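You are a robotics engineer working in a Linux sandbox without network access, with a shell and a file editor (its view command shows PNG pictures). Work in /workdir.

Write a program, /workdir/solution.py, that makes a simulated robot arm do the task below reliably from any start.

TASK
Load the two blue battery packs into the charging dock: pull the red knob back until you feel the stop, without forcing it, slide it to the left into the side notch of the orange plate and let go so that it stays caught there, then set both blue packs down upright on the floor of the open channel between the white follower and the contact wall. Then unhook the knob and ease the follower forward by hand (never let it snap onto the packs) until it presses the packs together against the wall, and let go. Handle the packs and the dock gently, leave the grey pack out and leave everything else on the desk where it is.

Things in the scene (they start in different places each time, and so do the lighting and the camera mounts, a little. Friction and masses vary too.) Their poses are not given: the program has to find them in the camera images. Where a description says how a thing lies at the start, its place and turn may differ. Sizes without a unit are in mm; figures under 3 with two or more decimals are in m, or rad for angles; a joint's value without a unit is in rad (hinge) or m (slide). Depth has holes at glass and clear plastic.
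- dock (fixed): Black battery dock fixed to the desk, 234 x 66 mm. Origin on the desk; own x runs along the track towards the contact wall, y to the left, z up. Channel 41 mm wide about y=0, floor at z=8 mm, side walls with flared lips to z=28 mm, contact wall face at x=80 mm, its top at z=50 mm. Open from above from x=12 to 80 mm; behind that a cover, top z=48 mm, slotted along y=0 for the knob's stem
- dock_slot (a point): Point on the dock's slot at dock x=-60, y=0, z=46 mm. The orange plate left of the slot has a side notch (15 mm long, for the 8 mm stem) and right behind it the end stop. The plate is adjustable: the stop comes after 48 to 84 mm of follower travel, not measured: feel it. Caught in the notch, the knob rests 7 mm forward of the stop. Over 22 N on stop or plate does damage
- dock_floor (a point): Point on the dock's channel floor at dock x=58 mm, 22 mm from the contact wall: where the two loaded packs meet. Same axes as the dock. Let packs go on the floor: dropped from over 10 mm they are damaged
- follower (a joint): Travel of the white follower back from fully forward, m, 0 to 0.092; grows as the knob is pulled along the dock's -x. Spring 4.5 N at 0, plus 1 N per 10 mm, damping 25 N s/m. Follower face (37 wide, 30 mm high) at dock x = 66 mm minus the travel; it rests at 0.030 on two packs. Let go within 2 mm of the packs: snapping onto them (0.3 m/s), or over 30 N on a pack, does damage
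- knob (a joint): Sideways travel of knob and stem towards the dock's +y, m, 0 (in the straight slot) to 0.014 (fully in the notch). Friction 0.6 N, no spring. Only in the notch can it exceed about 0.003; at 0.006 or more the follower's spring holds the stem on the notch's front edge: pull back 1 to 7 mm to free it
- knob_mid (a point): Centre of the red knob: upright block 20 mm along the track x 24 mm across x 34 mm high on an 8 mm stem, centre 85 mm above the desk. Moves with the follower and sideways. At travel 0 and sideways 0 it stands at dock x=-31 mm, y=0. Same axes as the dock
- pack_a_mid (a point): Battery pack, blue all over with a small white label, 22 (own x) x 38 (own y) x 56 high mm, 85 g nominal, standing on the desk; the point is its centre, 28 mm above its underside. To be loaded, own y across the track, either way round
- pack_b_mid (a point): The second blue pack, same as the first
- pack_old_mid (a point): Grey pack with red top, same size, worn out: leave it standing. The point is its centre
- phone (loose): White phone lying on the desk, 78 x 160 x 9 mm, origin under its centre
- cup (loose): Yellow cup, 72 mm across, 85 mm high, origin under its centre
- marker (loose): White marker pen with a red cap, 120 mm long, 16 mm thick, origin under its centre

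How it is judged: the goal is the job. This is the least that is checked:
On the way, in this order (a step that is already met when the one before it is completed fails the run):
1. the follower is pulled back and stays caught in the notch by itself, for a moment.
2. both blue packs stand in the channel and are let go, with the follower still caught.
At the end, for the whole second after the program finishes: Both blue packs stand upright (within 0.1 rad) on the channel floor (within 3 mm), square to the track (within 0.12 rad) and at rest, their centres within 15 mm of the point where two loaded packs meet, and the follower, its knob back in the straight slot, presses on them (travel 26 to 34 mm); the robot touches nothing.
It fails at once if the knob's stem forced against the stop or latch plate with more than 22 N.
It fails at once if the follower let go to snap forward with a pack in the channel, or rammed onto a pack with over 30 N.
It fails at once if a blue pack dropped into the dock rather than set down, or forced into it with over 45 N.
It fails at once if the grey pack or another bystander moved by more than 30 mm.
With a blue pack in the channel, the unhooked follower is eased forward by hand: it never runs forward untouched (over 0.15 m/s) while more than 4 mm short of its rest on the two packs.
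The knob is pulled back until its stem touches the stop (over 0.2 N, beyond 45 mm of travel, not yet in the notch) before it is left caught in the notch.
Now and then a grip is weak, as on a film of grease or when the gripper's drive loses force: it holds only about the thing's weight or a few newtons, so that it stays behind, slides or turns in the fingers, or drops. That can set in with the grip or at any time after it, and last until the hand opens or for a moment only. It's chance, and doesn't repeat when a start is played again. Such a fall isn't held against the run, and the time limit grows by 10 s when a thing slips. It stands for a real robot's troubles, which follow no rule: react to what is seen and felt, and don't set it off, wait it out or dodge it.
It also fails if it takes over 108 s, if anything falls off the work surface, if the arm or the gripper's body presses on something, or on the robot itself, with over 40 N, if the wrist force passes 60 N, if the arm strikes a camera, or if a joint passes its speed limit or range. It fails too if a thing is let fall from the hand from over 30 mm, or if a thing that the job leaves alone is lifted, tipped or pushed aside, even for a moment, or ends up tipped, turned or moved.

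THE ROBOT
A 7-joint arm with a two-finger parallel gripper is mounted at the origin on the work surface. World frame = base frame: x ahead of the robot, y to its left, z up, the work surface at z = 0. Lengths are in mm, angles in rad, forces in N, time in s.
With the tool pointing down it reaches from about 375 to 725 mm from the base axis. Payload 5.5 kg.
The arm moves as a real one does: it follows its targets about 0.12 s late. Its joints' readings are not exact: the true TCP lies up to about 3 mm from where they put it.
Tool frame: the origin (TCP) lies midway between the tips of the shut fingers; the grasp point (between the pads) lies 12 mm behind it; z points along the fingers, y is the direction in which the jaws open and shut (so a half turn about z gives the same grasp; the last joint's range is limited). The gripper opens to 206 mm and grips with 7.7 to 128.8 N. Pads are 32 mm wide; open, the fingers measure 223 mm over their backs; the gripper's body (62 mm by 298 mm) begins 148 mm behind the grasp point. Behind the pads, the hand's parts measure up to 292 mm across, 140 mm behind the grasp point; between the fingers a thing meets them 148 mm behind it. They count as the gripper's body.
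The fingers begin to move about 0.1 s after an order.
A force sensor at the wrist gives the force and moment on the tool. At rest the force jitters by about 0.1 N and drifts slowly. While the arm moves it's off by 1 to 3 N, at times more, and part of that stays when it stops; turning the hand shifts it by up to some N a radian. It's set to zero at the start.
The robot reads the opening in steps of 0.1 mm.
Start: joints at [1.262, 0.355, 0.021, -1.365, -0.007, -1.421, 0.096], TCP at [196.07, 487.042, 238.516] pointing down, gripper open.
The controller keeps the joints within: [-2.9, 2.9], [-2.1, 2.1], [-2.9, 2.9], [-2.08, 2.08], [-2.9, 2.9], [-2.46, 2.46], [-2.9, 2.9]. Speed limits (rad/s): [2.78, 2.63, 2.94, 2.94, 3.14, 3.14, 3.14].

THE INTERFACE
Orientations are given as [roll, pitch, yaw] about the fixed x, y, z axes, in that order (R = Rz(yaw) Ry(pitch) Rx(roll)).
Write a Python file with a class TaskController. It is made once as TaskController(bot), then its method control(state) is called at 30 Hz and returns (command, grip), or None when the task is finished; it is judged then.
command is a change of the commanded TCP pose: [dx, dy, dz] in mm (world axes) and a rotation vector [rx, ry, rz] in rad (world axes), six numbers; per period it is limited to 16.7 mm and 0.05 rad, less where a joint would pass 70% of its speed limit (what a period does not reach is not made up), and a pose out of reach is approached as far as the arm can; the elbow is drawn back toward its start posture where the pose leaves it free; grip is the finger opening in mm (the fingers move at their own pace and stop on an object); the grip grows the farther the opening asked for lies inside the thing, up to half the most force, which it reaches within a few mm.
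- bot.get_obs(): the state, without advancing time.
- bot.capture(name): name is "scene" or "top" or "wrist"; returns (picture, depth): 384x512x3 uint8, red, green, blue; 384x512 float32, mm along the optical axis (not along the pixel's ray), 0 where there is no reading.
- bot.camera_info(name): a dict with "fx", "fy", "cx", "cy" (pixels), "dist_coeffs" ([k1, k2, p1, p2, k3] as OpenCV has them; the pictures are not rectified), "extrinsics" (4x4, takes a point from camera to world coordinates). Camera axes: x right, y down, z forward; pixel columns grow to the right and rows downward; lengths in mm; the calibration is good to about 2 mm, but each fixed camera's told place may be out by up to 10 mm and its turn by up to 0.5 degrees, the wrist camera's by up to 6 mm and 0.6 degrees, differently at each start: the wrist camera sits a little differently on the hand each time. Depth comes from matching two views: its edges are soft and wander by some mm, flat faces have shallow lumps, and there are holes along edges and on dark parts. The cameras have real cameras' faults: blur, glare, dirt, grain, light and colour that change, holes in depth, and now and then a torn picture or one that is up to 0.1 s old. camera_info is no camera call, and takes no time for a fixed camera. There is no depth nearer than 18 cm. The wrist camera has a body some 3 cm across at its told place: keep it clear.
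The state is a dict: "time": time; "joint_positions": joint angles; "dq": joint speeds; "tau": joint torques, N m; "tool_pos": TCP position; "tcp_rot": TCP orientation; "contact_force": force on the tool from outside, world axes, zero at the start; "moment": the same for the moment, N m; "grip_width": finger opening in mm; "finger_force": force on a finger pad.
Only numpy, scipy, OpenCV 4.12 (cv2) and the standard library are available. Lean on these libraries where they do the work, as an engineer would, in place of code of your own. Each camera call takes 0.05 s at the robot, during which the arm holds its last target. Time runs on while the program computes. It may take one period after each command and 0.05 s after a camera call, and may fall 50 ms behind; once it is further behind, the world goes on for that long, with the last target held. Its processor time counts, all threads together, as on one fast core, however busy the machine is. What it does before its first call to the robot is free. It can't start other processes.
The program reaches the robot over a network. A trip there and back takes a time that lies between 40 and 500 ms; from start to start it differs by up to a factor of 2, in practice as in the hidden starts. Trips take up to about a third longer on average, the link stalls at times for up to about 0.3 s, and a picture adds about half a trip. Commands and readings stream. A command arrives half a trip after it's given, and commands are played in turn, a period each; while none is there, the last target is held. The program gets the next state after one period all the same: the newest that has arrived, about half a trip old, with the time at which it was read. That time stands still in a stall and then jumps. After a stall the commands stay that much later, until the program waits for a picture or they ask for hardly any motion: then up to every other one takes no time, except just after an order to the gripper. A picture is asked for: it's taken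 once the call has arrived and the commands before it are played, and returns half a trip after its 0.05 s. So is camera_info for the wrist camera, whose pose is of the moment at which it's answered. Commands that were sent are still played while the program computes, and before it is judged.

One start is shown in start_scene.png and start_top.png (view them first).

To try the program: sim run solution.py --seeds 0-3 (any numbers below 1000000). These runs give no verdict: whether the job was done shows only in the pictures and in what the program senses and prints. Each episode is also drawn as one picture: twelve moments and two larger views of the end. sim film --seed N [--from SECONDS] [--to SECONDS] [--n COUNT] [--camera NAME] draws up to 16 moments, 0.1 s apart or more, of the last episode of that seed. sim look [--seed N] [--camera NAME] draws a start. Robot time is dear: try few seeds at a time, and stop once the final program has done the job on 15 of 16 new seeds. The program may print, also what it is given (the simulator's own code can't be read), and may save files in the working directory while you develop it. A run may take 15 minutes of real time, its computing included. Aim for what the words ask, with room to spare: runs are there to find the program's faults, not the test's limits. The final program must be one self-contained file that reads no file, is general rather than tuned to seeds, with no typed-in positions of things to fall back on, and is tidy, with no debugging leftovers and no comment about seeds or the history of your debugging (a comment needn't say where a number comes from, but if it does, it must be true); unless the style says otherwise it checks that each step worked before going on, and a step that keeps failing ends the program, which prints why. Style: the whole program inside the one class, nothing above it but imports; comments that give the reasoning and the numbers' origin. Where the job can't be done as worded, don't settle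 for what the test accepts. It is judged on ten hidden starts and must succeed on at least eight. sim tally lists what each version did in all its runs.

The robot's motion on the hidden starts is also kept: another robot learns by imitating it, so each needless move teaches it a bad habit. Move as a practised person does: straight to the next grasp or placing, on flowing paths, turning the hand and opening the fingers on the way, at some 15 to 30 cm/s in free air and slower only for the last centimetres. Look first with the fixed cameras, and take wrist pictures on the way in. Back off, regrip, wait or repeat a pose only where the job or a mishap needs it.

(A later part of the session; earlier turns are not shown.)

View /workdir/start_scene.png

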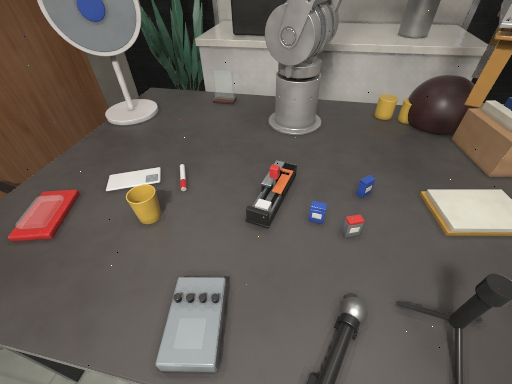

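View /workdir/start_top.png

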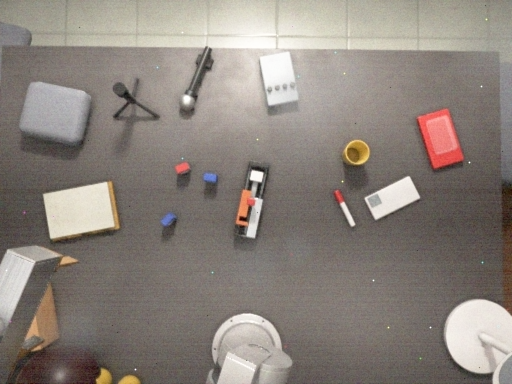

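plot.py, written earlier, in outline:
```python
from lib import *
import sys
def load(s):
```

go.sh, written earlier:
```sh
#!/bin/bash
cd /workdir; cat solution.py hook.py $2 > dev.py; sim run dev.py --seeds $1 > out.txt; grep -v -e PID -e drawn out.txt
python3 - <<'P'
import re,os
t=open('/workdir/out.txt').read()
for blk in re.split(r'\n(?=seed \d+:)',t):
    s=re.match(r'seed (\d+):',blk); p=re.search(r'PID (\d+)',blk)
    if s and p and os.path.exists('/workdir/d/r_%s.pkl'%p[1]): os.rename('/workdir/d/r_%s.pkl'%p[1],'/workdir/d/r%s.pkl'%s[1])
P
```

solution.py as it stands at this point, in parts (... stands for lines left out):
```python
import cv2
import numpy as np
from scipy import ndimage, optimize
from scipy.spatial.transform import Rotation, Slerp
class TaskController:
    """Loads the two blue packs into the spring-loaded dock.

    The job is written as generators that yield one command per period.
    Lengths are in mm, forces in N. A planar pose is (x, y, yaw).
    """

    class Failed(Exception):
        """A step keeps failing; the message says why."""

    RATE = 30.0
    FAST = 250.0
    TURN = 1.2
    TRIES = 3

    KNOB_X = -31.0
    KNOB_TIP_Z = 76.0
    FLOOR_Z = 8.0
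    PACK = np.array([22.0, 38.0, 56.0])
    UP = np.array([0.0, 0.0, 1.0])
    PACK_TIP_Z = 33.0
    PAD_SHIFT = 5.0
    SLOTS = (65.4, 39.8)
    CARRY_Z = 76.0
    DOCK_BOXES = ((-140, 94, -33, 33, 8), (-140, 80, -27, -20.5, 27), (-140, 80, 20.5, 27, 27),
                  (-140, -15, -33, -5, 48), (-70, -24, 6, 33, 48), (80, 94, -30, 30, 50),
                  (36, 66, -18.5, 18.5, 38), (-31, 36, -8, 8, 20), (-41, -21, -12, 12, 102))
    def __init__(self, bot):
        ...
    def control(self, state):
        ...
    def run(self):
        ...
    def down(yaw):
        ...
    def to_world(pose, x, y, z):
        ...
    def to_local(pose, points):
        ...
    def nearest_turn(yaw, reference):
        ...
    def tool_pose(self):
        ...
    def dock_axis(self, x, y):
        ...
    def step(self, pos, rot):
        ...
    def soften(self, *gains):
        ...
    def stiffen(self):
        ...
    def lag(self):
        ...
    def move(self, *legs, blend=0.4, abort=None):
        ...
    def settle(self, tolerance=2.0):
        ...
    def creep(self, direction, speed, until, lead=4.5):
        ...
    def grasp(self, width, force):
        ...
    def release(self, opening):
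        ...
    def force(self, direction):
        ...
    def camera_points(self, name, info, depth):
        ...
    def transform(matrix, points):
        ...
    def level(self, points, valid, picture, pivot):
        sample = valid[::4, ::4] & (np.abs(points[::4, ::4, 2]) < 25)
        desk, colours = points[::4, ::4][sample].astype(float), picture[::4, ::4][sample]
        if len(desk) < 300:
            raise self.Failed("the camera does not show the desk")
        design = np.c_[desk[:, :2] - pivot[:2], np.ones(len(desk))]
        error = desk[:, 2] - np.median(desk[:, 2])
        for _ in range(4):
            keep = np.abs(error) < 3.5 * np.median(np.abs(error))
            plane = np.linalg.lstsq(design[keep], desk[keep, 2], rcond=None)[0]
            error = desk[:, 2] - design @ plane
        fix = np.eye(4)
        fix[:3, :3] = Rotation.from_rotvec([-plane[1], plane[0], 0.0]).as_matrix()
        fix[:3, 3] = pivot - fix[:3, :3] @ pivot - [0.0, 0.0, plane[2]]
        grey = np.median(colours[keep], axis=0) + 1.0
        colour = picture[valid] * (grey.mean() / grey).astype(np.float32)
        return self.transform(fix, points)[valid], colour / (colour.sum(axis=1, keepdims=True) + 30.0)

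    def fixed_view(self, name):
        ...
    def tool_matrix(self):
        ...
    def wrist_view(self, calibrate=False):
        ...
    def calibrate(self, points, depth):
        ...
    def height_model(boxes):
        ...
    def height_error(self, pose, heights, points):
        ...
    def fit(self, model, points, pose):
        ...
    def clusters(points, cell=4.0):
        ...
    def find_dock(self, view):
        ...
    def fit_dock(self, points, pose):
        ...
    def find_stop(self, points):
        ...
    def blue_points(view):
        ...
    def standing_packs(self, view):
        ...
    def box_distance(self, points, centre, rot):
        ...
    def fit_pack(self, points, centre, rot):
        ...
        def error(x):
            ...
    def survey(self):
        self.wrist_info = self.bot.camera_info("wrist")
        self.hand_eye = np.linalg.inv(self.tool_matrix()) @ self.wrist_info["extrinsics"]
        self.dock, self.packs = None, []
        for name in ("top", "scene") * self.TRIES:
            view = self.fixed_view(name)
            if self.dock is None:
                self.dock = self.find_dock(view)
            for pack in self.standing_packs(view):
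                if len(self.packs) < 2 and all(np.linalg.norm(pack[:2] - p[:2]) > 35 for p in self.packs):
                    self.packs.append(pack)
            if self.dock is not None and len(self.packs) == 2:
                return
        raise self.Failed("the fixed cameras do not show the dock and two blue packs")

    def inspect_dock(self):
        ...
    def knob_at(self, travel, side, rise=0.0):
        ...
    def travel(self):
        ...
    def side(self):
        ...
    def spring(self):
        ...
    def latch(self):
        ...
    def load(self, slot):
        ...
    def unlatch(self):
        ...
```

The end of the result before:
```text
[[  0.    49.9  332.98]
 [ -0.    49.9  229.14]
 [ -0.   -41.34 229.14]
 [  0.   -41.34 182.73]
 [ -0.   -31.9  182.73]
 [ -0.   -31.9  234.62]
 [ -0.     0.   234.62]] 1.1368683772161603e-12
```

```bash
cd /workdir; cat > solution.py <<'E'
import itertools

import cv2
import numpy as np
from scipy import ndimage, optimize, spatial
from scipy.spatial.transform import Rotation, Slerp


class TaskController:
    """Latches the dock's follower back, loads the two blue packs and eases the follower onto them.

    The steps are generators that yield one command per period. Lengths are in mm and forces in N.
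    A planar pose is (x, y, yaw); a pack in space is (centre, rotation); a view is a pair of arrays,
    world points and their colours. Sizes come from the task's description unless marked measured.
    """

    class Failed(Exception):
        """A step keeps failing; the message says why."""

    RATE = 30.0
    TRIES = 3
    UP = np.array([0.0, 0.0, 1.0])
    FREE_SPEED = 250.0      # mm/s in free air
    LIFT_SPEED = 150.0      # mm/s straight up or down next to things
    TURN_SPEED = 1.2        # rad/s, under the 1.5 that a command may ask for

    # The arm is stiff, so any misalignment with the dock turns into force. Light grips cap that
    # force at what the pads' friction passes on, about twice the grip.
    KNOB_GRIP = 10.0
    PACK_GRIP = 13.0
    GRIP_PER_MM = 36.5      # measured: pad force per mm that the opening asked for lies inside the thing

    # The knob is taken with the jaws along the track: the spring then loads a pad's face, not its friction.
    KNOB_X = -31.0
    KNOB_LENGTH = 20.0
    KNOB_OPENING = 36.0
    KNOB_TIP_Z = 76.0       # fingertips 26 mm down the 34 mm knob
    NOTCH_SIDE = 12.5       # well past the 6 mm that hold, short of the notch's end at 14
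    LOADED_TRAVEL = 30.0

    PACK = np.array([22.0, 38.0, 56.0])
    PACK_OPENING = 54.0
    FLOOR_Z = 8.0
    # Fingertips from a held pack's centre: 5 mm back, so that the 32 mm pads do not stand out towards
    # the wall or the first pack, and 5 mm up, so that they stay above the side walls and the follower.
    PACK_HOLD = np.array([-5.0, 0.0, 5.0])
    # The shortest latch leaves 55 mm for 44 mm of packs: 3.6 mm at the wall, between them and behind.
    SLOTS = (65.4, 39.8)
    CARRY_Z = 104.0         # a carried pack's centre; its underside clears a loaded pack by 12 mm

    # The dock with its knob fully forward, as boxes (x0, x1, y0, y1, top), partly measured in wrist
    # depth pictures. Of the adjustable plate, only a part that is there at every setting is listed.
    DOCK_BOXES = ((-140, 94, -33, 33, 8), (-140, 80, -27, -20.5, 27), (-140, 80, 20.5, 27, 27),
                  (-140, -15, -33, -5, 48), (-70, -24, 6, 33, 48), (80, 94, -30, 30, 50),
                  (36, 66, -18.5, 18.5, 38), (-31, 36, -8, 8, 20), (-41, -21, -12, 12, 102))

    def __init__(self, bot):
        self.bot = bot
        self.dock_heights = self.height_maps(self.DOCK_BOXES)
        self.rays = {}
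        self.state = None
        self.stalled = False
        self.pos = self.rot = self.grip = None      # what the arm has been told so far
        self.give = np.zeros(3)                     # added to that position by yielding to forces
        self.softness = np.zeros((3, 3))
        self.tare = np.zeros(3)
        self.way_out = []                           # legs that clear the last thing; they begin the next move
        self.wrist_info = self.hand_eye = None
        self.dock = None
        self.waiting = []                           # planar poses of the packs not yet fetched
        self.loaded = []                            # centres of the packs in the channel
        self.clutter = None                         # points of the things on the desk
        self.stop_travel = self.caught_travel = None
        self.job = self.run()

    def control(self, state):
        self.stalled = self.state is not None and state["time"] <= self.state["time"]
        self.state = state
        try:
            return next(self.job), self.grip
        except StopIteration:
            print("Done: both packs are loaded and pressed against the wall.")
        except self.Failed as why:
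            print("Giving up:", why)
        return None

    def run(self):
        self.pos, self.rot = self.tool_pose()
        self.grip = self.state["grip_width"]
        self.survey()
        yield from self.inspect_dock()
        yield from self.latch()
        for slot in self.SLOTS:
            yield from self.load(slot)
        yield from self.unhook()
        yield from self.press()

    # ------------------------------------------------------------------ finding the dock and the packs

    def survey(self):
        """Place the dock and the packs roughly with the fixed cameras, before anything moves."""
        self.wrist_info = self.bot.camera_info("wrist")
        self.hand_eye = np.linalg.inv(self.tool_matrix()) @ self.wrist_info["extrinsics"]
        for name in ("top", "scene") * self.TRIES:
            view = self.fixed_view(name)
            if self.dock is None:
                self.dock = self.find_dock(view)
                self.clutter = view[0][~self.is_blue(view) & (view[0][:, 2] > 12) & (view[0][:, 2] < 200)]
            for pack in self.standing_packs(view):
                if len(self.waiting) < 2 and all(np.linalg.norm(pack[:2] - p[:2]) > 35 for p in self.waiting):
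                    self.waiting.append(pack)
            if self.dock is not None and len(self.waiting) == 2:
                return
        raise self.Failed("the fixed cameras do not show the dock and two blue packs")

    def inspect_dock(self):
        """Look on the way down to the knob, while the whole dock still shows between the open fingers."""
        yield from self.move((self.to_world(self.dock, -25, 20, 165), self.knob_rot(), 280.0), blend=0.7)
        for _ in range(self.TRIES):
            points = (yield from self.wrist_view(calibrate=True))[0]
            dock, score = self.fit_dock(points, self.fit_dock(points, self.dock)[0])
            self.stop_travel, agreement = self.find_stop(points, dock)
            if score > 0.5 and agreement > 0.9:
                self.dock = dock
                return
        raise self.Failed("the wrist camera does not show the dock and its notch clearly")

    # ------------------------------------------------------------------------------------- the knob

    def latch(self):
        """Leave the knob caught in the notch. A failed try is undone by hand before the next."""
        rot = self.knob_rot()
        yield from self.descend_to_knob(1.0, 0.0)
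        for _ in range(self.TRIES):
            held = yield from self.take_knob()
            slot_side = self.side()
            if held and (yield from self.pull_to_stop(slot_side)) and (yield from self.hook(slot_side)):
                yield from self.release(self.KNOB_OPENING)
                # Had the knob jumped out of the notch, it would now lean on the front finger.
                if not self.feels_spring():
                    self.way_out = [(self.pos + 45 * self.UP, rot, self.LIFT_SPEED)]
                    return
            print("The knob did not stay in the notch: easing it forward to grip it again.")
            here = self.to_local(self.dock, self.pos)[0]
            yield from self.move((self.knob_at(self.KNOB_X - here, slot_side), rot, 25.0))
            yield from self.creep(self.ahead(), 6.0, lambda: self.travel() < self.stop_travel - 12
                                  or not self.feels_spring())
            if self.travel() > self.stop_travel - 11:
                raise self.Failed("the knob is stuck at the mouth of the notch")
            yield from self.move((self.knob_at(1.0, slot_side), rot, 60.0))
            yield from self.settle(4.0)
            yield from self.release(self.grip + 10.0)
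            yield from self.move((self.knob_at(1.0, 0.0), rot, 40.0))
        raise self.Failed("the knob does not stay caught in the notch")

    def pull_to_stop(self, slot_side):
        """Pull briskly to just short of where the stop was seen, then feel for it."""
        rot, side = self.knob_rot(), slot_side + 0.8    # clear of both sides of the 3 mm play
        if not (yield from self.move((self.knob_at(8.0, side), rot, 40.0),
                                     (self.knob_at(self.stop_travel - 2.5, side), rot, 70.0),
                                     abort=lambda: self.state["grip_width"] > self.KNOB_LENGTH + 6)):
            return False

        def at_stop():
            # 4 N over the spring: more than friction and sensor drift, far below the 22 N that harm.
            return self.travel() > self.stop_travel - 5 and self.force(self.ahead()) > self.spring() + 4.0

        yield from self.creep(-self.ahead(), 5.0, at_stop, reach=12.0)
        if not at_stop():
            return False
        self.stop_travel = self.travel()
        return True

    def hook(self, slot_side):
        """Slide into the middle of the notch, then give way until its front edge takes the spring."""
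        rot, travel = self.knob_rot(), self.stop_travel - 2.0
        yield from self.move((self.knob_at(travel, slot_side + 0.8), rot, 40.0),
                             (self.knob_at(travel, slot_side + self.NOTCH_SIDE), rot, 25.0), blend=0.2)
        yield from self.settle(5.0)
        yield from self.creep(self.ahead(), 6.0, lambda: self.travel() < self.stop_travel - 11
                              or not self.feels_spring())
        self.caught_travel = self.travel()
        return abs(self.stop_travel - 7.0 - self.caught_travel) < 3.5 and not self.feels_spring()

    def unhook(self):
        """Check the packs, take the knob and bring it into the straight slot, ahead of the notch."""
        rot, caught = self.knob_rot(), self.caught_travel
        # Seen from a little to the right, neither the knob nor the packs are behind a finger.
        lift = (self.pos + (125 - self.pos[2]) * self.UP, self.rot, self.LIFT_SPEED)
        yield from self.move(lift, (self.knob_at(caught, -12.0, 55.0), rot, 200.0, self.KNOB_OPENING))
        for _ in range(self.TRIES):
            view = yield from self.wrist_view()
            if all(self.shows_pack_top(view, centre) for centre in self.loaded):
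                break
        else:
            raise self.Failed("the two packs are not both standing in the channel")
        side = self.find_knob_side(view[0])
        yield from self.descend_to_knob(caught + 1.0, side)
        for _ in range(self.TRIES):
            if (yield from self.take_knob()) and (yield from self.leave_notch(side)):
                return
            # The hand stays down, so the front finger is in the knob's way should it come free.
            print("The knob did not come out of the notch: gripping it again.")
            yield from self.release(self.KNOB_LENGTH + 5.0)
            yield from self.move((self.knob_at(caught + 1.0, side), rot, 30.0))
            yield from self.settle(4.0)
            side = 0.0      # its place in the fingers is unknown now: feel all the way for the slot
        raise self.Failed("the knob does not come out of the notch")

    def leave_notch(self, side):
        """Pull off the notch's edge, slide right until the slot's side is felt, and try going forward."""
        rot, caught, left = self.knob_rot(), self.caught_travel, self.left()
        start = self.side()
        # Under load the hand stays some 3 mm short of its target: this frees the stem by about 2 mm.
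        yield from self.move((self.knob_at(caught + 5.5, start), rot, 20.0),
                             (self.knob_at(caught + 5.5, start - max(side - 0.5, 0.0)), rot, 25.0), blend=0.2)
        yield from self.creep(-left, 6.0, lambda: self.force(left) > 3.5, reach=4.0 if side else 16.0)
        yield from self.move((self.pos + 1.5 * left, rot, 30.0), blend=0.1)
        yield from self.creep(self.ahead(), 6.0, lambda: self.travel() < caught - 2.5 or not self.feels_spring())
        return self.travel() < caught - 2.0

    def press(self):
        """Ease the follower forward until the packs, not the hand, carry the spring; then let go."""
        rot, ahead = self.knob_rot(), self.ahead()
        side = self.to_local(self.dock, self.pos)[1]
        yield from self.move((self.knob_at(self.LOADED_TRAVEL + 3.0, side), rot, 35.0), blend=0.5,
                             abort=lambda: self.force(ahead) < -4.0)
        # Sliding the packs takes about 2 of the spring's 7.5 N; a jam shows as the hand pushing.
        yield from self.creep(ahead, 5.0, lambda: self.force(ahead) < (
            2.0 if self.travel() < self.LOADED_TRAVEL + 2.0 else -4.0), reach=12.0)
        travel, pressing = self.travel(), self.force(ahead) < 2.0
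        if not pressing:
            raise self.Failed("the follower meets no packs; the knob is still held")
        yield from self.release(self.state["grip_width"] + 16.0)
        yield from self.move((self.pos + 60 * self.UP, rot, self.LIFT_SPEED))
        if abs(travel - self.LOADED_TRAVEL) > 4.0:
            raise self.Failed(f"the follower came to rest at {travel:.0f} mm, not on two seated packs")

    def descend_to_knob(self, travel, side):
        """Aimed 1 mm behind the knob, so that the closing fingers only move it against its spring."""
        rot = self.knob_rot()
        yield from self.move((self.knob_at(travel, side, 35.0), rot, self.LIFT_SPEED, self.KNOB_OPENING),
                             (self.knob_at(travel, side, 8.0), rot, 100.0), (self.knob_at(travel, side), rot, 40.0))
        yield from self.settle(4.0)
        self.tare = self.state["contact_force"]

    def take_knob(self):
        held = yield from self.grasp(self.KNOB_LENGTH, self.KNOB_GRIP)
        self.soften((self.UP, 0.1), (self.left(), 0.15))
        return held

    def knob_rot(self):
        return self.down(self.dock[2] + np.pi / 2)

    def knob_at(self, travel, side, rise=0.0):
        return self.to_world(self.dock, self.KNOB_X - travel, side, self.KNOB_TIP_Z + rise)

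    def travel(self):
        """The follower's travel. The knob leans on the front finger even when a weak grip gapes."""
        gape = (self.state["grip_width"] - self.KNOB_LENGTH) / 2
        return self.KNOB_X - self.to_local(self.dock, self.tool_pose()[0])[0] - gape

    def side(self):
        return self.to_local(self.dock, self.tool_pose()[0])[1]

    def spring(self):
        return 4.5 + 0.1 * self.travel()

    def feels_spring(self):
        return self.force(self.ahead()) > 0.5 * self.spring()

    # ------------------------------------------------------------------------------------ the packs

    def load(self, slot):
        """Bring the nearest waiting pack to a slot; if it slips away, find it and take it again."""
        nearest = np.argmin([np.linalg.norm(pose[:2] - self.pos[:2]) for pose in self.waiting])
        guess = self.waiting.pop(int(nearest))
        for _ in range(2 * self.TRIES):
            view, pack = yield from self.look_at_pack(guess)
            if pack is None:
                guess = self.search()
            elif self.is_seated(pack, slot):
                self.loaded.append(pack[0])
                return
            elif self.tilt(pack[1]) > 0.2 or not self.is_clear(view, pack, *self.hold_of(pack)):
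                print("The pack is not standing free: setting it right on the desk.")
                guess = yield from self.set_right(view, pack)
            elif (yield from self.pick(*self.hold_of(pack), self.PACK[1])) and (yield from self.deliver(slot)):
                self.loaded.append(self.seat(slot))
                return
            else:
                print("The pack slipped from the grip: looking for it.")
                yield from self.let_go_of_nothing()
                guess = self.search()
        raise self.Failed("a blue pack could not be brought into the channel")

    def look_at_pack(self, guess):
        """Come in 35 mm behind the pack, where the fingers do not hide it, and measure it from there."""
        pose = np.r_[guess[:2], self.nearest_turn(guess[2], self.dock[2])]
        yield from self.go((self.to_world(pose, -35, 0, 118), self.down(pose[2]), self.FREE_SPEED, self.PACK_OPENING))
        for _ in range(2):
            view = yield from self.wrist_view()
            blobs = [blob for blob in self.stray_blobs(view) if len(blob) > 250
                     and np.linalg.norm(blob[:, :2].mean(axis=0) - guess[:2]) < 60]
            if blobs:
                blob = min(blobs, key=lambda b: np.linalg.norm(b[:, :2].mean(axis=0) - guess[:2]))
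                return view, self.pack_pose(blob)
        return view, None

    def hold_of(self, pack):
        """The tool's position and rotation for taking a standing pack, turned least from the dock."""
        pose = np.r_[pack[0][:2], self.nearest_turn(self.heading(pack[1]), self.dock[2])]
        return self.to_world(pose, *self.PACK_HOLD[:2], pack[0][2] + self.PACK_HOLD[2]), self.down(pose[2])

    def pick(self, pos, rot, width):
        back = -rot.apply(self.UP)
        yield from self.go((pos + 42 * back, rot, self.LIFT_SPEED, width + 16.0), (pos + 8 * back, rot, 100.0),
                           (pos, rot, 50.0))
        yield from self.settle(4.0)
        return (yield from self.grasp(width, self.PACK_GRIP))

    def deliver(self, slot):
        """Carry the held pack over its slot, see how it hangs, and set it on the floor. False if lost."""
        square, seat = self.down(self.dock[2]), self.seat(slot)
        hover = self.to_world(self.dock, slot + self.PACK_HOLD[0], 0, self.CARRY_Z + self.PACK_HOLD[2])
        for _ in range(2 * self.TRIES):
            # After a warning from the pads the picture decides: a weak grip may still carry the pack.
            watch = None if self.pads_slack() else self.pads_slack
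            lift = self.pos + max(hover[2] - self.pos[2], 0.0) * self.UP
            arrived = yield from self.move((lift, self.rot, self.LIFT_SPEED), (hover, square, 220.0),
                                           abort=watch, brake=True)
            pack = self.held_pack((yield from self.wrist_view()))
            if pack is None:
                return False
            if not arrived:
                continue
            # The hand makes up for a pack that has slid, or turned about the jaws' axis.
            pitch = np.arctan2(*(pack[1].apply(self.UP) @ np.c_[self.ahead(), self.UP]))
            righting = Rotation.from_rotvec(-self.left() * (pitch if abs(pitch) > 0.06 else 0.0))
            offset = righting.apply(self.tool_pose()[0] - pack[0])
            target = seat + offset - (offset @ self.left()) * self.left()
            outcome = yield from self.set_down(target, righting * square, self.left())
            if outcome == "lost":
                return False
            if outcome == "down":
                yield from self.release(self.PACK_OPENING)
                self.way_out = [(self.pos + (105 - self.pos[2]) * self.UP, self.rot, self.LIFT_SPEED)]
                return True
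            print("The pack met something above the floor: lifting it to look again.")
        raise self.Failed("the pack does not go down into the channel")

    def set_down(self, target, rot, sideways):
        """Lower a held pack until its support is felt near the target: 'down', 'blocked' or 'lost'."""
        gripped = not self.pads_slack()
        self.tare = self.state["contact_force"]
        self.soften((sideways, 0.2))    # lets the channel's flared lips centre the pack

        def lost():
            return gripped and self.pads_slack()

        def height():
            return self.tool_pose()[0][2] - target[2]

        # Rubbing on a side wall gives up to about 4 N (measured), so the floor has to give more.
        above = np.r_[target[:2], self.pos[2]]
        if (yield from self.move((above, rot, 50.0), (target + 30 * self.UP, rot, 100.0),
                                 (target + 2.5 * self.UP, rot, 40.0),
                                 abort=lambda: lost() or self.force(self.UP) > 9.0)):
            yield from self.creep(-self.UP, 4.0, lambda: lost() or height() < -4.0
                                  or self.force(self.UP) > (5.0 if height() < 2.5 else 9.0))
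        outcome = "lost" if lost() else "down" if height() < 3.5 else "blocked"
        self.stiffen()
        yield self.step(self.pos + 1.5 * self.UP, self.rot)     # takes back the push still under way
        return outcome

    def seat(self, slot):
        return self.to_world(self.dock, slot, 0, self.FLOOR_Z + self.PACK[2] / 2)

    def is_seated(self, pack, slot):
        """Standing on the channel floor; the first pack must also leave room for the second."""
        (x, y), turn = self.to_local(self.dock, pack[0]), self.nearest_turn(self.heading(pack[1]) - self.dock[2], 0.0)
        return (self.tilt(pack[1]) < 0.1 and abs(turn) < 0.2 and abs(y) < 5 and (20 if self.loaded else slot - 2) < x < 80
                and abs(pack[0][2] - self.seat(slot)[2]) < 4)

    def pads_slack(self):
        return self.state["finger_force"] < 0.25 * self.PACK_GRIP

    # ----------------------------------------------------------------------------- after a pack fell

    def let_go_of_nothing(self):
        """Open the hand that has lost its pack, but only where a pack still in it could not fall far."""
        yield from self.release(self.grip + 16.0)
        if self.pos[2] < 100:
            yield from self.move((self.pos + (118 - self.pos[2]) * self.UP, self.rot, self.LIFT_SPEED))

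    def search(self):
        """Rough planar pose of the blue pack that is neither waiting nor loaded."""
        for name in ("scene", "top") * self.TRIES:
            blobs = [blob for blob in self.stray_blobs(self.fixed_view(name)) if len(blob) > 25]
            if blobs:
                blob = min(blobs, key=lambda b: np.linalg.norm(b[:, :2].mean(axis=0) - self.pos[:2]))
                top = blob[blob[:, 2] > np.percentile(blob[:, 2], 90) - 12]
                return np.r_[top[:, :2].mean(axis=0), self.heading(self.rot)]
        return np.r_[self.pos[:2], self.heading(self.rot)]      # hidden from both, so under the hand

    def set_right(self, view, pack):
        """Move a fallen or hemmed-in pack to a free spot, upright if one grasp can do that."""
        pack = yield from self.find_top_end(view, pack)
        (pos, rot, width), (end_pos, end_rot), spot = self.plan_rescue(view, pack)
        high = self.pos + max(125 - self.pos[2], 0.0) * self.UP
        self.way_out = [(high, self.rot, self.LIFT_SPEED), (pos - 90 * rot.apply(self.UP), rot, 200.0, width + 16.0)]
        if (yield from self.pick(pos, rot, width)):
            clear = max(pos[2], end_pos[2]) + 80
            if (yield from self.move((np.r_[pos[:2], clear], rot, 120.0), (np.r_[end_pos[:2], clear], end_rot, 180.0),
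                                     abort=self.pads_slack, brake=True)):
                if (yield from self.set_down(end_pos, end_rot, np.zeros(3))) != "lost":
                    yield from self.release(width + 16.0)
                    back = self.pos - 60 * end_rot.apply(self.UP)
                    self.way_out = [(back, end_rot, 120.0), (np.r_[back[:2], 118.0], end_rot, self.LIFT_SPEED)]
                    return spot
        yield from self.let_go_of_nothing()
        return self.search()

    def find_top_end(self, view, pack):
        """Turn a pack's axes so that z points to its top: the label is centred 3 mm low (measured)."""
        centre, rot = pack
        if self.tilt(rot) < 1.0:
            return pack
        offset = self.label_offset(view, pack)
        if offset is None:
            # The labels face sideways: look from 150 mm off, with the pack at the picture's side.
            normal = rot.apply([1.0, 0.0, 0.0])
            yaw = self.nearest_turn(np.arctan2(normal[1], normal[0]) + np.pi / 2, self.heading(self.rot))
            places = [self.to_world((*centre[:2], yaw), -60, y, 125) for y in (-150, 150)]
            place = min(places, key=lambda p: abs(np.hypot(p[0], p[1]) - 550))
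            yield from self.go((place, self.down(yaw), self.FREE_SPEED))
            offset = self.label_offset((yield from self.wrist_view()), pack)
        return centre, (rot * Rotation.from_euler("x", np.pi) if offset is not None and offset > 0 else rot)

    def plan_rescue(self, view, pack):
        """Choose a grasp and a placing for it. Standing a lying pack up tilts the hand by 45 degrees
        each way, which the arm reaches only leaning across its own direction; where the pack does not
        lie that way, it is first laid down so."""
        centre, pack_rot = pack
        axes = pack_rot.as_matrix().T
        grasps = []
        for jaw, lean, shift in itertools.product((1, 0, 2), (0.0, 0.4, -0.4, 0.8, -0.8), (0.0, 8.0, -8.0, 16.0, -16.0)):
            if abs(axes[jaw, 2]) > 0.5:
                continue
            across = np.cross(axes[jaw], self.UP)
            across /= np.linalg.norm(across)
            into = np.cos(lean) * np.cross(axes[jaw], across) + np.sin(lean) * across
            # The tips go down to the centre, or as low as keeps a pad's corner 5 mm off the desk.
            pos = centre + shift * across
            pos[2] = max(pos[2], 5.0 + 16.0 * np.hypot(*into[:2]))
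            for sign in (1, -1):
                rot = Rotation.from_matrix(np.c_[np.cross(sign * axes[jaw], into), sign * axes[jaw], into])
                if self.can_reach(pos, rot) and self.is_clear(view, pack, pos, rot, self.PACK[jaw]):
                    grasps.append((pos, rot, self.PACK[jaw]))
                    break
        obstacles = self.obstacles(view, pack)
        spots = self.free_spots(obstacles, centre)
        rest_axis = int(np.argmax(np.abs(axes[:2, 2])))
        flat = Rotation.align_vectors([self.UP], [np.sign(axes[rest_axis, 2]) * axes[rest_axis]])[0]
        upright = Rotation.align_vectors([self.UP], [axes[2]])[0]
        for righting, height in ((upright, self.PACK[2] / 2), (flat, self.PACK[rest_axis] / 2)):
            for (pos, rot, width), spot in itertools.product(grasps, spots):
                if (righting * rot).apply(self.UP)[2] > -np.cos(0.85):
                    continue
                turns = [Rotation.from_euler("z", yaw) * righting for yaw in np.arange(-np.pi, np.pi, np.pi / 12)]
                for turn in sorted(turns, key=lambda r: r.magnitude()):
                    end = np.r_[spot, height] + turn.apply(pos - centre), turn * rot
                    if righting is flat and abs(turn.apply(axes[2])[:2] @ spot) > 0.15 * np.linalg.norm(spot):
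                        continue
                    if (turn.magnitude() < 2.4 and end[0][2] > 4.0 + 16.0 * np.hypot(*end[1].apply(self.UP)[:2])
                            and self.can_reach(*end) and not self.hand_hits(obstacles, *end, width)):
                        return (pos, rot, width), end, np.r_[spot, self.heading(turn * pack_rot)]
        raise self.Failed("a fallen pack lies where the hand cannot take it")

    def obstacles(self, view, pack):
        """Points of everything but this pack: near it from the wrist picture, farther off from the survey."""
        far = self.clutter[np.linalg.norm(self.clutter[:, :2] - pack[0][:2], axis=1) > 70]
        others = [self.to_world(pose, x, y, z) for pose in self.waiting
                  for x, y, z in itertools.product((-11, 0, 11), (-19, 0, 19), (20, 56))]
        return np.vstack([far, self.neighbours(view, pack)[::4], *others])

    @staticmethod
    def free_spots(obstacles, near):
        """A few places on the desk, nearest first, with 65 mm of room around them and easy to reach."""
        grid = np.mgrid[300:700:20.0, -400:401:20.0].reshape(2, -1).T
        grid = grid[np.abs(np.linalg.norm(grid, axis=1) - 540) < 90]
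        grid = grid[spatial.cKDTree(obstacles[:, :2]).query(grid, k=3)[0][:, -1] > 65]
        return grid[np.argsort(np.linalg.norm(grid - near[:2], axis=1))][:60:6]

    def neighbours(self, view, pack):
        points = view[0][(view[0][:, 2] > 6) & (view[0][:, 2] < 112)]
        return points[self.box_distance(points, *pack) > 4.0]

    def is_clear(self, view, pack, pos, rot, width=PACK[1]):
        """Whether the open hand can come in to this pose without meeting the pack's neighbours."""
        points = self.neighbours(view, pack)
        return not any(self.hand_hits(points, pos - back * rot.apply(self.UP), rot, width) for back in (0.0, 50.0))

    @staticmethod
    def hand_hits(points, pos, rot, width):
        """Tests points against the fingers' sweep, the gripper's body and the wrist with its camera."""
        x, y, z = ((points - pos) @ rot.as_matrix()).T
        x, y = np.abs(x), np.abs(y)
        fingers = (z < 1) & (x < 17) & (y > width / 2) & (y < width / 2 + 18 - 0.12 * z)
        body = (z < -135) & (x < 42) & (y < 160)
        wrist = (z < -220) & (np.hypot(x, y) < 105)
        return np.count_nonzero(fingers | body | wrist) > 12    # a few stray depth points are no obstacle

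    def can_reach(self, pos, rot):
        """From the joint readings: the shoulder is 333 mm up, the wrist 469 mm behind the TCP, and
        the elbow's range keeps them 424 to 823 mm apart. The last joint must stay off its limits too."""
        span = np.linalg.norm(pos - 469 * rot.apply(self.UP) - 333 * self.UP)
        return 470 < span < 770 and np.cos(self.heading(rot) - np.arctan2(pos[1], pos[0])) > -0.4

    # --------------------------------------------------------------------------------------- motion

    def step(self, pos, rot):
        """The command that moves the target here, plus what the hand yields along its soft axes."""
        yielding = np.clip(self.softness @ (self.state["contact_force"] - self.tare), -2.0, 2.0)
        give = yielding * (0.0 if self.stalled else 1.0 / self.RATE)
        command = np.r_[pos - self.pos + give, (rot * self.rot.inv()).as_rotvec()]
        self.pos, self.rot, self.give = pos, rot, self.give + give
        return command

    def soften(self, *gains):
        """Yield along (axis, mm/s per N). The gains are low because a force is felt some 0.4 s late."""
        self.softness = sum((gain * np.outer(axis, axis) for axis, gain in gains), np.zeros((3, 3)))

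    def stiffen(self):
        self.soften()
        self.pos, self.give = self.pos + self.give, np.zeros(3)

    def move(self, *legs, blend=0.4, abort=None, brake=False):
        """Flow through legs of (position, rotation, speed[, opening to ask for on that leg]).

        Averaging the constant-speed path over `blend` seconds rounds its corners and its ends.
        Returns False if `abort` cut it short: at once, or running out gently with `brake`.
        """
        times, points, rots, openings = [0.0], [self.pos], [self.rot], []
        for pos, rot, speed, *opening in legs:
            openings += [(times[-1] + blend / 2, width) for width in opening]
            turn = (rot * rots[-1].inv()).magnitude()
            times.append(times[-1] + max(np.linalg.norm(pos - points[-1]) / speed, turn / self.TURN_SPEED, 1e-3))
            points.append(pos)
            rots.append(rot)
        window = np.hanning(round(blend * self.RATE) + 2)[1:-1]
        t = np.clip(np.arange(2 - len(window), times[-1] * self.RATE + len(window)) / self.RATE, 0, times[-1])
        quats = Slerp(times, Rotation.concatenate(rots))(t).as_quat()
        quats[1:] *= np.cumprod(np.sign(np.sum(quats[1:] * quats[:-1], axis=1)))[:, None]
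        raw = [np.interp(t, times, axis) for axis in np.transpose(points)] + list(quats.T)
        path = np.transpose([np.convolve(axis, window / window.sum(), "valid") for axis in raw])
        last = np.zeros(6)
        for i, row in enumerate(path):
            if abort is not None and abort():
                for share in (0.8, 0.6, 0.4, 0.2) if brake else ():
                    yield self.step(self.pos + share * last[:3], Rotation.from_rotvec(share * last[3:]) * self.rot)
                return False
            while openings and openings[0][0] <= (i + 1) / self.RATE:
                self.grip = openings.pop(0)[1]
            last = self.step(row[:3], Rotation.from_quat(row[3:]))
            yield last
        return True

    def go(self, *legs):
        """A move that begins by clearing whatever was let go last."""
        way_out, self.way_out = self.way_out, []
        yield from self.move(*way_out, *legs)

    def lag(self):
        return self.pos + self.give - self.tool_pose()[0]

    def settle(self, tolerance):
        """Wait for the arm to catch up with its target."""
        for _ in range(45):
            if np.linalg.norm(self.lag()) < tolerance and (self.tool_pose()[1] * self.rot.inv()).magnitude() < 0.015:
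                return
            yield self.step(self.pos, self.rot)
        if np.linalg.norm(self.lag()) > 10.0:
            raise self.Failed("the arm does not reach its target")

    def creep(self, direction, speed, until, reach=20.0):
        """Feel along a direction. The target waits while the link stalls and never leads the hand by
        over 6 mm, which bounds the force however late the readings are."""
        start, waited = self.pos, 0
        while not until() and waited < self.RATE:
            free = self.lag() @ direction < 6.0 and (self.pos - start) @ direction < reach
            waited = 0 if free else waited + 1
            yield self.step(self.pos + direction * (speed / self.RATE if free and not self.stalled else 0.0), self.rot)

    def grasp(self, width, force):
        """Close on a thing of this width; True once the pads bear on it."""
        self.grip = width - force / self.GRIP_PER_MM
        for _ in range(45):
            yield self.step(self.pos, self.rot)
            if self.state["grip_width"] < width + 0.6 and self.state["finger_force"] > 0.4 * force:
                return True
        return False

    def release(self, opening):
        """Open the fingers and wait until they are off the thing."""
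        start, self.grip = self.state["grip_width"], opening
        self.stiffen()
        for _ in range(45):
            yield self.step(self.pos, self.rot)
            if self.state["grip_width"] > min(start + 3.0, opening - 1.0):
                return

    def force(self, direction):
        return (self.state["contact_force"] - self.tare) @ direction

    # -------------------------------------------------------------------------------------- cameras

    def fixed_view(self, name):
        info = self.bot.camera_info(name)
        picture, depth = self.bot.capture(name)
        points = self.transform(info["extrinsics"], self.camera_points(name, info, depth))
        reach = np.hypot(points[..., 0], points[..., 1])
        return self.level(points, (depth > 0) & (reach > 250) & (reach < 820), picture, info["extrinsics"][:3, 3])

    def wrist_view(self, calibrate=False):
        """Taken at rest, so that a late or torn picture does no harm. The fingers are left out."""
        yield from self.settle(2.5)
        picture, depth = self.bot.capture("wrist")
        self.state = self.bot.get_obs()
        points = self.camera_points("wrist", self.wrist_info, depth)
        if calibrate:
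            self.calibrate(points, depth)
        hand = self.transform(self.hand_eye, points)
        outside = np.abs(hand[..., 1]) - self.state["grip_width"] / 2
        fingers = (hand[..., 2] < 14) & (np.abs(hand[..., 0]) < 24) & (outside > -3) & (outside < 25)
        tool = self.tool_matrix()
        return self.level(self.transform(tool, hand), (depth > 0) & ~fingers, picture, tool[:3, 3])

    def calibrate(self, points, depth):
        """Correct the wrist camera's place on the hand by where it sees the two open pads."""
        hand = self.transform(self.hand_eye, points)[ndimage.binary_erosion(depth > 0, np.ones((3, 3)))]
        hand = hand[(hand[:, 2] > -40) & (hand[:, 2] < -12) & (np.abs(hand[:, 0]) < 30)]
        centres = []
        for side in (-1, 1):
            pad = hand[np.abs(hand[:, 1] - side * self.state["grip_width"] / 2) < 12]
            if len(pad) < 100:
                raise self.Failed("the wrist camera does not show the finger pads")
            y = np.median(pad[:, 1])
            centres.append([np.percentile(pad[np.abs(pad[:, 1] - y) < 1.5, 0], [4, 96]).mean(), y])
        fix = np.eye(4)
        fix[:3, :3] = Rotation.from_euler("z", np.arctan2(*np.subtract(centres[1], centres[0]))).as_matrix()
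        # Found this way the pads' middle lies 1.3 mm towards the camera (measured, by seeing the dock
        # with the hand at two turns).
        fix[:2, 3] = [1.3, 0.0] - fix[:2, :2] @ np.mean(centres, axis=0)
        self.hand_eye = fix @ self.hand_eye

    def camera_points(self, name, info, depth):
        if name not in self.rays:
            matrix = np.array([[info["fx"], 0, info["cx"]], [0, info["fy"], info["cy"]], [0, 0, 1]])
            pixels = np.mgrid[:depth.shape[0], :depth.shape[1]][::-1].reshape(2, -1).T.astype(np.float32)
            rays = cv2.undistortPoints(pixels[:, None], matrix, np.asarray(info["dist_coeffs"], float))
            self.rays[name] = np.c_[rays[:, 0], np.ones(len(rays), np.float32)].reshape(*depth.shape, 3)
        return self.rays[name] * depth[..., None]

    def level(self, points, valid, picture, pivot):
        """Make a view. The desk is level and grey, so it corrects the camera's tilt, height and tint.
        Colours are returned as shares of the brightness, which shadows change little."""
        sample = valid[::4, ::4] & (np.abs(points[::4, ::4, 2]) < 25)
        desk, colours = points[::4, ::4][sample].astype(float), picture[::4, ::4][sample]
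        if len(desk) < 300:
            raise self.Failed("the camera does not show the desk")
        design = np.c_[desk[:, :2] - pivot[:2], np.ones(len(desk))]
        error = desk[:, 2] - np.median(desk[:, 2])
        for _ in range(4):
            keep = np.abs(error) < 3.5 * np.median(np.abs(error))
            plane = np.linalg.lstsq(design[keep], desk[keep, 2], rcond=None)[0]
            error = desk[:, 2] - design @ plane
        fix = np.eye(4)
        fix[:3, :3] = Rotation.from_rotvec([-plane[1], plane[0], 0.0]).as_matrix()
        fix[:3, 3] = pivot - fix[:3, :3] @ pivot - plane[2] * self.UP
        grey = np.median(colours[keep], axis=0) + 1.0
        colour = picture[valid] * (grey.mean() / grey).astype(np.float32)
        return self.transform(fix, points)[valid], colour / (colour.sum(axis=1, keepdims=True) + 30.0)

    # ------------------------------------------------------------------------------ seeing the dock

    def find_dock(self, view):
        """Try the dock's shape at every turn around the red knob or, failing that, the orange plate."""
        points, colour = view
        warm = colour[:, 0] - colour[:, 1:].max(axis=1) > 0.04
        best = (None, 0.0)
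        for low, high, anchors in ((75, 120, [(self.KNOB_X, 0)]), (40, 56, [(-65, 19), (-50, 19), (-35, 19)])):
            for blob in self.clusters(points[warm & (points[:, 2] > low) & (points[:, 2] < high)]):
                centre = np.median(blob, axis=0)[:2]
                near = self.thin(points[np.linalg.norm(points[:, :2] - centre, axis=1) < 150], 2000)
                poses = [np.r_[self.to_world((*centre, yaw), -x, -y, 0)[:2], yaw]
                         for yaw in np.arange(-np.pi, np.pi, 0.1) for x, y in anchors]
                pose = min(poses, key=lambda p: np.abs(self.height_error(p, self.dock_heights[0], near)).sum())
                best = max(best, self.fit_dock(points, pose), key=lambda found: found[1])
            if best[1] > 0.42:
                return best[0]
        return None

    def fit_dock(self, points, pose):
        """Refine the dock's pose; the score is the share of raised points that agree with its shape."""
        x, y = self.to_local(pose, points).T
        points = self.thin(points[(x > -155) & (x < 110) & (np.abs(y) < 45)], 6000)
        if len(points) < 100:
            return pose, 0.0
        for heights in self.dock_heights:
            pose = optimize.least_squares(self.height_error, pose, args=(heights, points), loss="soft_l1",
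                                          f_scale=4.0, x_scale=[1.0, 1.0, 0.01], ftol=1e-5, max_nfev=20).x
        error = self.height_error(pose, self.dock_heights[-1], points)
        raised = np.maximum(points[:, 2], points[:, 2] + error) > 15
        return pose, np.count_nonzero(raised & (np.abs(error) < 10)) / (np.count_nonzero(raised) + 20)

    @staticmethod
    def height_maps(boxes):
        """Heights on a 0.5 mm grid, blurred widely to draw a fit in and narrowly to finish it."""
        x, y = np.mgrid[-170:130:0.5, -60:60:0.5] + 0.25
        height = np.zeros(x.shape)
        for x0, x1, y0, y1, top in boxes:
            height = np.maximum(height, top * ((x > x0) & (x < x1) & (y > y0) & (y < y1)))
        return [ndimage.gaussian_filter(height, sigma) for sigma in (7.0, 2.5)]

    def height_error(self, pose, heights, points):
        cells = (self.to_local(pose, points) + [169.75, 59.75]) * 2
        return ndimage.map_coordinates(heights, cells.T, order=1) - points[:, 2]

    def find_stop(self, points, dock):
        """Travel at which the stop is to be expected, and how well the plate's outline agrees.

        From the stop's face the plate is solid 10 mm back and from 15 to 95 mm forward (measured).
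        Each ray is judged where it crosses the plate's top, since the camera sees under the plate.
        """
        eye = (self.tool_matrix() @ self.hand_eye)[:3, 3]
        points = points[points[:, 2] < 54]
        x, y = self.to_local(dock, eye + (points - eye) * ((eye[2] - 48) / (eye[2] - points[:, 2:]))).T
        band = (y > 9) & (y < 20) & (x > -133) & (x < 25)
        if np.count_nonzero(band) < 300:
            return None, 0.0
        travels = np.arange(46.0, 86.0, 0.25)
        from_stop = x[band] - (self.KNOB_X - 4.0 - travels[:, None])
        solid = ((from_stop > -10) & (from_stop < 0)) | ((from_stop > 15) & (from_stop < 95))
        agreement = np.mean(solid == (points[band, 2] > 41), axis=1)
        return travels[np.argmax(agreement)], agreement.max()

    def find_knob_side(self, points):
        """How far into the notch the knob sits; as far as it was slid, if its top is not seen whole."""
        near = np.linalg.norm(points[:, :2] - self.knob_at(self.caught_travel, 10.0)[:2], axis=1) < 25
        y = self.to_local(self.dock, points[near & (np.abs(points[:, 2] - 102) < 5)])[:, 1]
        return np.percentile(y, [3, 97]).mean() if len(y) > 200 and np.ptp(y) > 21 else self.NOTCH_SIDE - 1.0

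    # ----------------------------------------------------------------------------- seeing the packs

    @staticmethod
    def is_blue(view):
        """The packs measure 0.1 to 0.3 on this scale, in glare and shade; grey things stay near 0."""
        return (view[1][:, 2] - view[1][:, 0] > 0.07) & (view[0][:, 2] > 8)

    def standing_packs(self, view):
        """Planar poses of the blue things with a pack's height and top."""
        points, packs = view[0], []
        for blob in self.clusters(points[self.is_blue(view)]):
            top = blob[blob[:, 2] > 47]
            if len(top) < 15 or np.percentile(blob[:, 2], 90) > 66:
                continue
            centre, size, angle = cv2.minAreaRect(top[:, :2].astype(np.float32))
            around = (np.linalg.norm(points[:, :2] - centre, axis=1) < 30) & (points[:, 2] > 47)
            if 28 < max(size) < 55 and 13 < min(size) < 38 and len(top) > 0.6 * np.count_nonzero(around):
                packs.append(np.r_[centre, np.radians(angle) + (np.pi / 2 if size[0] > size[1] else 0.0)])
        return packs

    def stray_blobs(self, view):
        """Pack-sized groups of blue points, other than the loaded pack and the one still waiting."""
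        points = view[0][self.is_blue(view) & (view[0][:, 2] < 95)]
        for centre in self.loaded:
            points = points[self.box_distance(points, centre, Rotation.from_euler("z", self.dock[2])) > 2.5]
        return [blob for blob in self.clusters(points) if 20 < np.ptp(blob[:, :2], axis=0).max() < 85
                and all(np.linalg.norm(blob[:, :2].mean(axis=0) - pose[:2]) > 28 for pose in self.waiting)]

    def pack_pose(self, blob):
        """Centre and rotation of a pack lying any way: its best-seen face is tried as each of the three."""
        points = self.thin(blob, 600)
        trios = points[np.random.default_rng(0).integers(len(points), size=(150, 3))]
        normals = np.cross(trios[:, 1] - trios[:, 0], trios[:, 2] - trios[:, 0])
        normals /= np.linalg.norm(normals, axis=1, keepdims=True) + 1e-9
        on_plane = np.abs(normals @ points.T - np.sum(normals * trios[:, 0], axis=1, keepdims=True)) < 1.5
        face = points[on_plane[np.argmax(on_plane.sum(axis=1) * (np.abs(normals[:, 2]) > 0.5))]]
        middle = face.mean(axis=0)
        u, v, normal = np.linalg.svd(face - middle, full_matrices=False)[2]
        normal = normal * np.sign(normal[2])
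        (a, b), size, angle = cv2.minAreaRect(((face - middle) @ np.c_[u, v]).astype(np.float32))
        angle = np.radians(angle) + (np.pi / 2 if size[1] > size[0] else 0.0)
        long_side = np.cos(angle) * u + np.sin(angle) * v
        found = []
        for depth_axis, short_axis, long_axis in ((2, 0, 1), (1, 0, 2), (0, 1, 2)):
            axes = np.zeros((3, 3))
            axes[:, depth_axis], axes[:, long_axis] = normal, long_side
            axes[:, short_axis] = np.cross(axes[:, (short_axis + 1) % 3], axes[:, (short_axis + 2) % 3])
            centre = middle + a * u + b * v - normal * self.PACK[depth_axis] / 2
            misfit = abs(min(size) - self.PACK[short_axis]) + abs(max(size) - self.PACK[long_axis])
            under_desk = max(np.abs(axes[2]) @ self.PACK / 2 - centre[2], 0.0)
            found.append((misfit + 2 * under_desk, centre, Rotation.from_matrix(axes)))
        centre, rot = self.fit_pack(blob, *min(found, key=lambda f: f[0])[1:])
        return centre, (rot if rot.apply(self.UP)[2] > 0 else rot * Rotation.from_euler("x", np.pi))

    def fit_pack(self, points, centre, rot):
        """Pull a pack's surface onto the points; what they leave open stays near the first guess."""
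        points = self.thin(points, 1000)

        def pose(x):
            return centre + x[:3], Rotation.from_rotvec(x[3:] / 30) * rot

        return pose(optimize.least_squares(lambda x: np.r_[self.box_distance(points, *pose(x)), 0.5 * x],
                                           np.zeros(6), loss="soft_l1", ftol=1e-4, max_nfev=25).x)

    def held_pack(self, view):
        """Centre and rotation of the pack between the fingers, or None if they are empty."""
        tool, rot = self.tool_pose()
        upright = Rotation.from_euler("z", self.heading(rot))
        points = view[0][self.is_blue(view)]
        local = (points - tool) @ rot.as_matrix()
        between = (np.abs(local[:, 1]) < 20) & (np.abs(local[:, 0]) < 45) & (local[:, 2] < 36)
        if np.count_nonzero(between & (local[:, 2] < 6)) < 80:
            return None
        centre = tool - upright.apply(self.PACK_HOLD)
        centre[2] = np.percentile(points[between, 2], 90) - self.PACK[2] / 2
        return self.fit_pack(points[between], centre, upright)

    def shows_pack_top(self, view, centre):
        points = view[0][self.is_blue(view)]
        return np.count_nonzero(np.all(np.abs(points - centre - 28 * self.UP) < [9, 9, 5], axis=1)) > 60

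    def label_offset(self, view, pack):
        """Where along the pack's own z its white label is seen, or None if it does not show."""
        local = (view[0] - pack[0]) @ pack[1].as_matrix()
        on_face = np.all(np.abs(np.abs(local) - [11, 0, 0]) < [3, 10, 22], axis=1)
        blueness = view[1][on_face, 2] - view[1][on_face, 0]
        if len(blueness) < 150:
            return None
        label = local[on_face][blueness < 0.4 * np.percentile(blueness, 85), 2]
        return np.median(label) if len(label) > 50 else None

    def box_distance(self, points, centre, rot):
        """Signed distance of points from a pack's surface."""
        excess = np.abs((points - centre) @ rot.as_matrix()) - self.PACK / 2
        return np.linalg.norm(np.maximum(excess, 0.0), axis=1) + np.minimum(excess.max(axis=1), 0.0)

    @staticmethod
    def clusters(points):
        """Group points by the patches that they cover on a 4 mm grid over the desk."""
        if not len(points):
            return []
        cells = ((points[:, :2] - points[:, :2].min(axis=0)) / 4.0).astype(int)
        grid = np.zeros(cells.max(axis=0) + 1, bool)
        grid[tuple(cells.T)] = True
        labels = ndimage.label(grid, np.ones((3, 3)))[0][tuple(cells.T)]
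        return [points[labels == k] for k in np.flatnonzero(np.bincount(labels) >= 6)]

    # ------------------------------------------------------------------------------------- geometry

    def tool_pose(self):
        return np.array(self.state["tool_pos"]), Rotation.from_euler("xyz", self.state["tcp_rot"])

    def tool_matrix(self):
        pos, rot = self.tool_pose()
        return np.vstack([np.c_[rot.as_matrix(), pos], [0.0, 0.0, 0.0, 1.0]])

    def ahead(self):
        return np.array([np.cos(self.dock[2]), np.sin(self.dock[2]), 0.0])

    def left(self):
        return np.cross(self.UP, self.ahead())

    def tilt(self, rot):
        return np.arccos(np.clip(rot.apply(self.UP)[2], -1.0, 1.0))

    @staticmethod
    def heading(rot):
        x, y, _ = rot.apply([1.0, 0.0, 0.0])
        return np.arctan2(y, x)

    @staticmethod
    def down(yaw):
        return Rotation.from_euler("xyz", [np.pi, 0.0, yaw])

    @staticmethod
    def nearest_turn(yaw, reference):
        """Of the yaws half a turn apart, the one nearest the reference."""
        return reference + (yaw - reference + np.pi / 2) % np.pi - np.pi / 2

    @staticmethod
    def to_world(pose, x, y, z):
        c, s = np.cos(pose[2]), np.sin(pose[2])
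        return np.array([pose[0] + c * x - s * y, pose[1] + s * x + c * y, z])

    @staticmethod
    def to_local(pose, points):
        c, s = np.cos(pose[2]), np.sin(pose[2])
        return (points[..., :2] - pose[:2]) @ np.array([[c, -s], [s, c]])

    @staticmethod
    def transform(matrix, points):
        return cv2.transform(points, matrix[:3].astype(np.float32))

    @staticmethod
    def thin(points, count):
        return points[::1 + len(points) // count].astype(float)
E
cat >> hook.py <<'E'

def _trace(name, fmt):
    f=getattr(TaskController,name)
    def g(s,*a,**k):
        r=yield from f(s,*a,**k)
        print('  %.1f %s'%(s.state['time'],name),fmt(s,r,a)); return r
    setattr(TaskController,name,g)
_k=lambda s,r,a:(r,np.array([s.travel(),s.side(),s.force(s.ahead()),s.stop_travel]))
for _n in ('pull_to_stop','hook','leave_notch'): _trace(_n,_k)
_trace('look_at_pack',lambda s,r,a:None if r[1] is None else (r[1][0],r[1][1].as_euler('xyz')))
_trace('set_down',lambda s,r,a:(r,s.to_local(s.dock,s.state['tool_pos']),round(float(s.state['tool_pos'][2]-a[0][2]),1)))
_trace('find_top_end',lambda s,r,a:r[1].apply([0,0,1]))
E
cat > summ.py <<'E'
from plot import *
for s in sys.argv[1:]:
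    o,L,t,f,p,c=load(s); n=np.array([l[3] for l in L]); out=[]
    for ph in ('pull_to_stop','hook','leave_notch','press','set_down'):
        m=np.array([ph in x.split('/') for x in n]); m=np.convolve(m,np.ones(12))[:len(m)]>0
        if m.any(): out.append('%s x%.0f..%.0f y%.0f..%.0f z%.0f'%(ph[:6],f[m,0].min(),f[m,0].max(),f[m,1].min(),f[m,1].max(),abs(f[m,2]).max()))
    m=np.array([x=='press/release' for x in n])
    print(s,' | '.join(out),'| end travel %.1f'%(-31-p[m,0][0]) if m.any() else '')
E
./go.sh 9-12; python3 summ.py 9 10 11 12
```

```text
seed 9: ran (40.71 s, 0.33 s of it while the program computed)
  peaks (forces smoothed over 0.04 s; joint_speed as a share of its limit): {'wrist_N': 20.26, 'joint_speed': 0.43}
  printed:
      8.3 pull_to_stop (True, array([49.89,  3.17, 13.51, 49.89]))
      10.3 hook (True, array([42.23, 13.15,  3.99, 49.89]))
      14.1 look_at_pack (array([471.13,  92.55,  28.14]), array([ 0.  , -0.01,  2.34]))
      20.6 set_down ('down', array([60.41,  0.34]), 0.8)
      23.8 look_at_pack (array([636.75, 228.09,  28.02]), array([ 0.  , -0.01, -3.12]))
      30.4 set_down ('down', array([34.92,  0.21]), 0.3)
      37.4 leave_notch (np.True_, array([39.56,  1.16,  7.76, 49.89]))
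    Done: both packs are loaded and pressed against the wall.
seed 10: ran (41.44 s, 0.2 s of it while the program computed)
  peaks (forces smoothed over 0.04 s; joint_speed as a share of its limit): {'wrist_N': 21.5, 'joint_speed': 0.4}
  printed:
      8.2 pull_to_stop (True, array([63.49,  2.2 , 14.95, 63.49]))
      10.0 hook (True, array([55.92, 14.73,  4.52, 63.49]))
      13.1 look_at_pack (array([600.66,  88.59,  27.96]), array([ 0.01, -0.02,  2.46]))
      19.7 set_down ('down', array([59.42,  0.26]), 0.4)
      22.8 look_at_pack (array([462.55, 281.39,  27.9 ]), array([ 0.01, -0.02, -3.09]))
      30.0 set_down ('down', array([34.14,  0.34]), 0.1)
      37.2 leave_notch (np.True_, array([53.22,  0.06,  8.86, 63.49]))
    Done: both packs are loaded and pressed against the wall.
seed 11: ran (43.33 s, 0.25 s of it while the program computed)
  peaks (forces smoothed over 0.04 s; joint_speed as a share of its limit): {'wrist_N': 22.49, 'joint_speed': 0.43}
  printed:
      9.1 pull_to_stop (True, array([82.28,  0.36, 17.2 , 82.28]))
      10.9 hook (True, array([74.67, 13.24,  5.25, 82.28]))
      13.3 look_at_pack (array([451.64,  37.68,  27.95]), array([-0.01,  0.01, -0.18]))
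      19.6 set_down ('down', array([58.58,  0.31]), 0.8)
      23.0 look_at_pack (array([398.88, 246.97,  27.83]), array([ 0.01, -0.02, -3.12]))
      31.3 set_down ('down', array([34.04,  0.39]), 0.7)
      38.3 leave_notch (np.True_, array([72.  , -0.17, 11.07, 82.28]))
    Done: both packs are loaded and pressed against the wall.
seed 12: ran (44.49 s, 0.23 s of it while the program computed)
  peaks (forces smoothed over 0.04 s; joint_speed as a share of its limit): {'wrist_N': 24.5, 'joint_speed': 0.44}
  printed:
      9.4 pull_to_stop (True, array([80.63, -0.31, 17.03, 80.63]))
      11.2 hook (True, array([73.07, 12.57,  5.54, 80.63]))
      14.7 look_at_pack (array([629.01, 114.55,  27.89]), array([-0.01, -0.  , -0.67]))
      21.8 set_down ('down', array([59.68,  0.16]), 0.5)
      24.8 look_at_pack (array([568.95, 177.92,  27.79]), array([-0.01,  0.  ,  0.16]))
      31.9 set_down ('down', array([33.91,  0.18]), 0.8)
      39.4 leave_notch (np.True_, array([70.42, -0.2 , 10.55, 80.63]))
    Done: both packs are loaded and pressed against the wall.
4 run
9 pull_t x-2..17 y-11..4 z16 | hook x-1..17 y-1..4 z19 | leave_ x8..10 y-0..12 z16 | press x-1..8 y0..3 z7 | set_do x-5..-1 y-3..1 z16 | end travel 30.7
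10 pull_t x2..18 y-4..9 z15 | hook x-1..18 y-4..1 z18 | leave_ x9..11 y-1..7 z19 | press x-3..9 y-8..0 z10 | set_do x-3..3 y-6..3 z18 | end travel 29.9
11 pull_t x2..21 y-1..12 z15 | hook x-1..21 y-6..1 z17 | leave_ x10..13 y-1..7 z17 | press x-4..11 y-9..1 z12 | set_do x-6..-0 y0..3 z19 | end travel 29.9
12 pull_t x1..22 y-1..8 z14 | hook x-0..22 y-5..8 z18 | leave_ x9..12 y-1..7 z15 | press x-5..10 y-3..5 z5 | set_do x-4..2 y0..3 z19 | end travel 30.0
```

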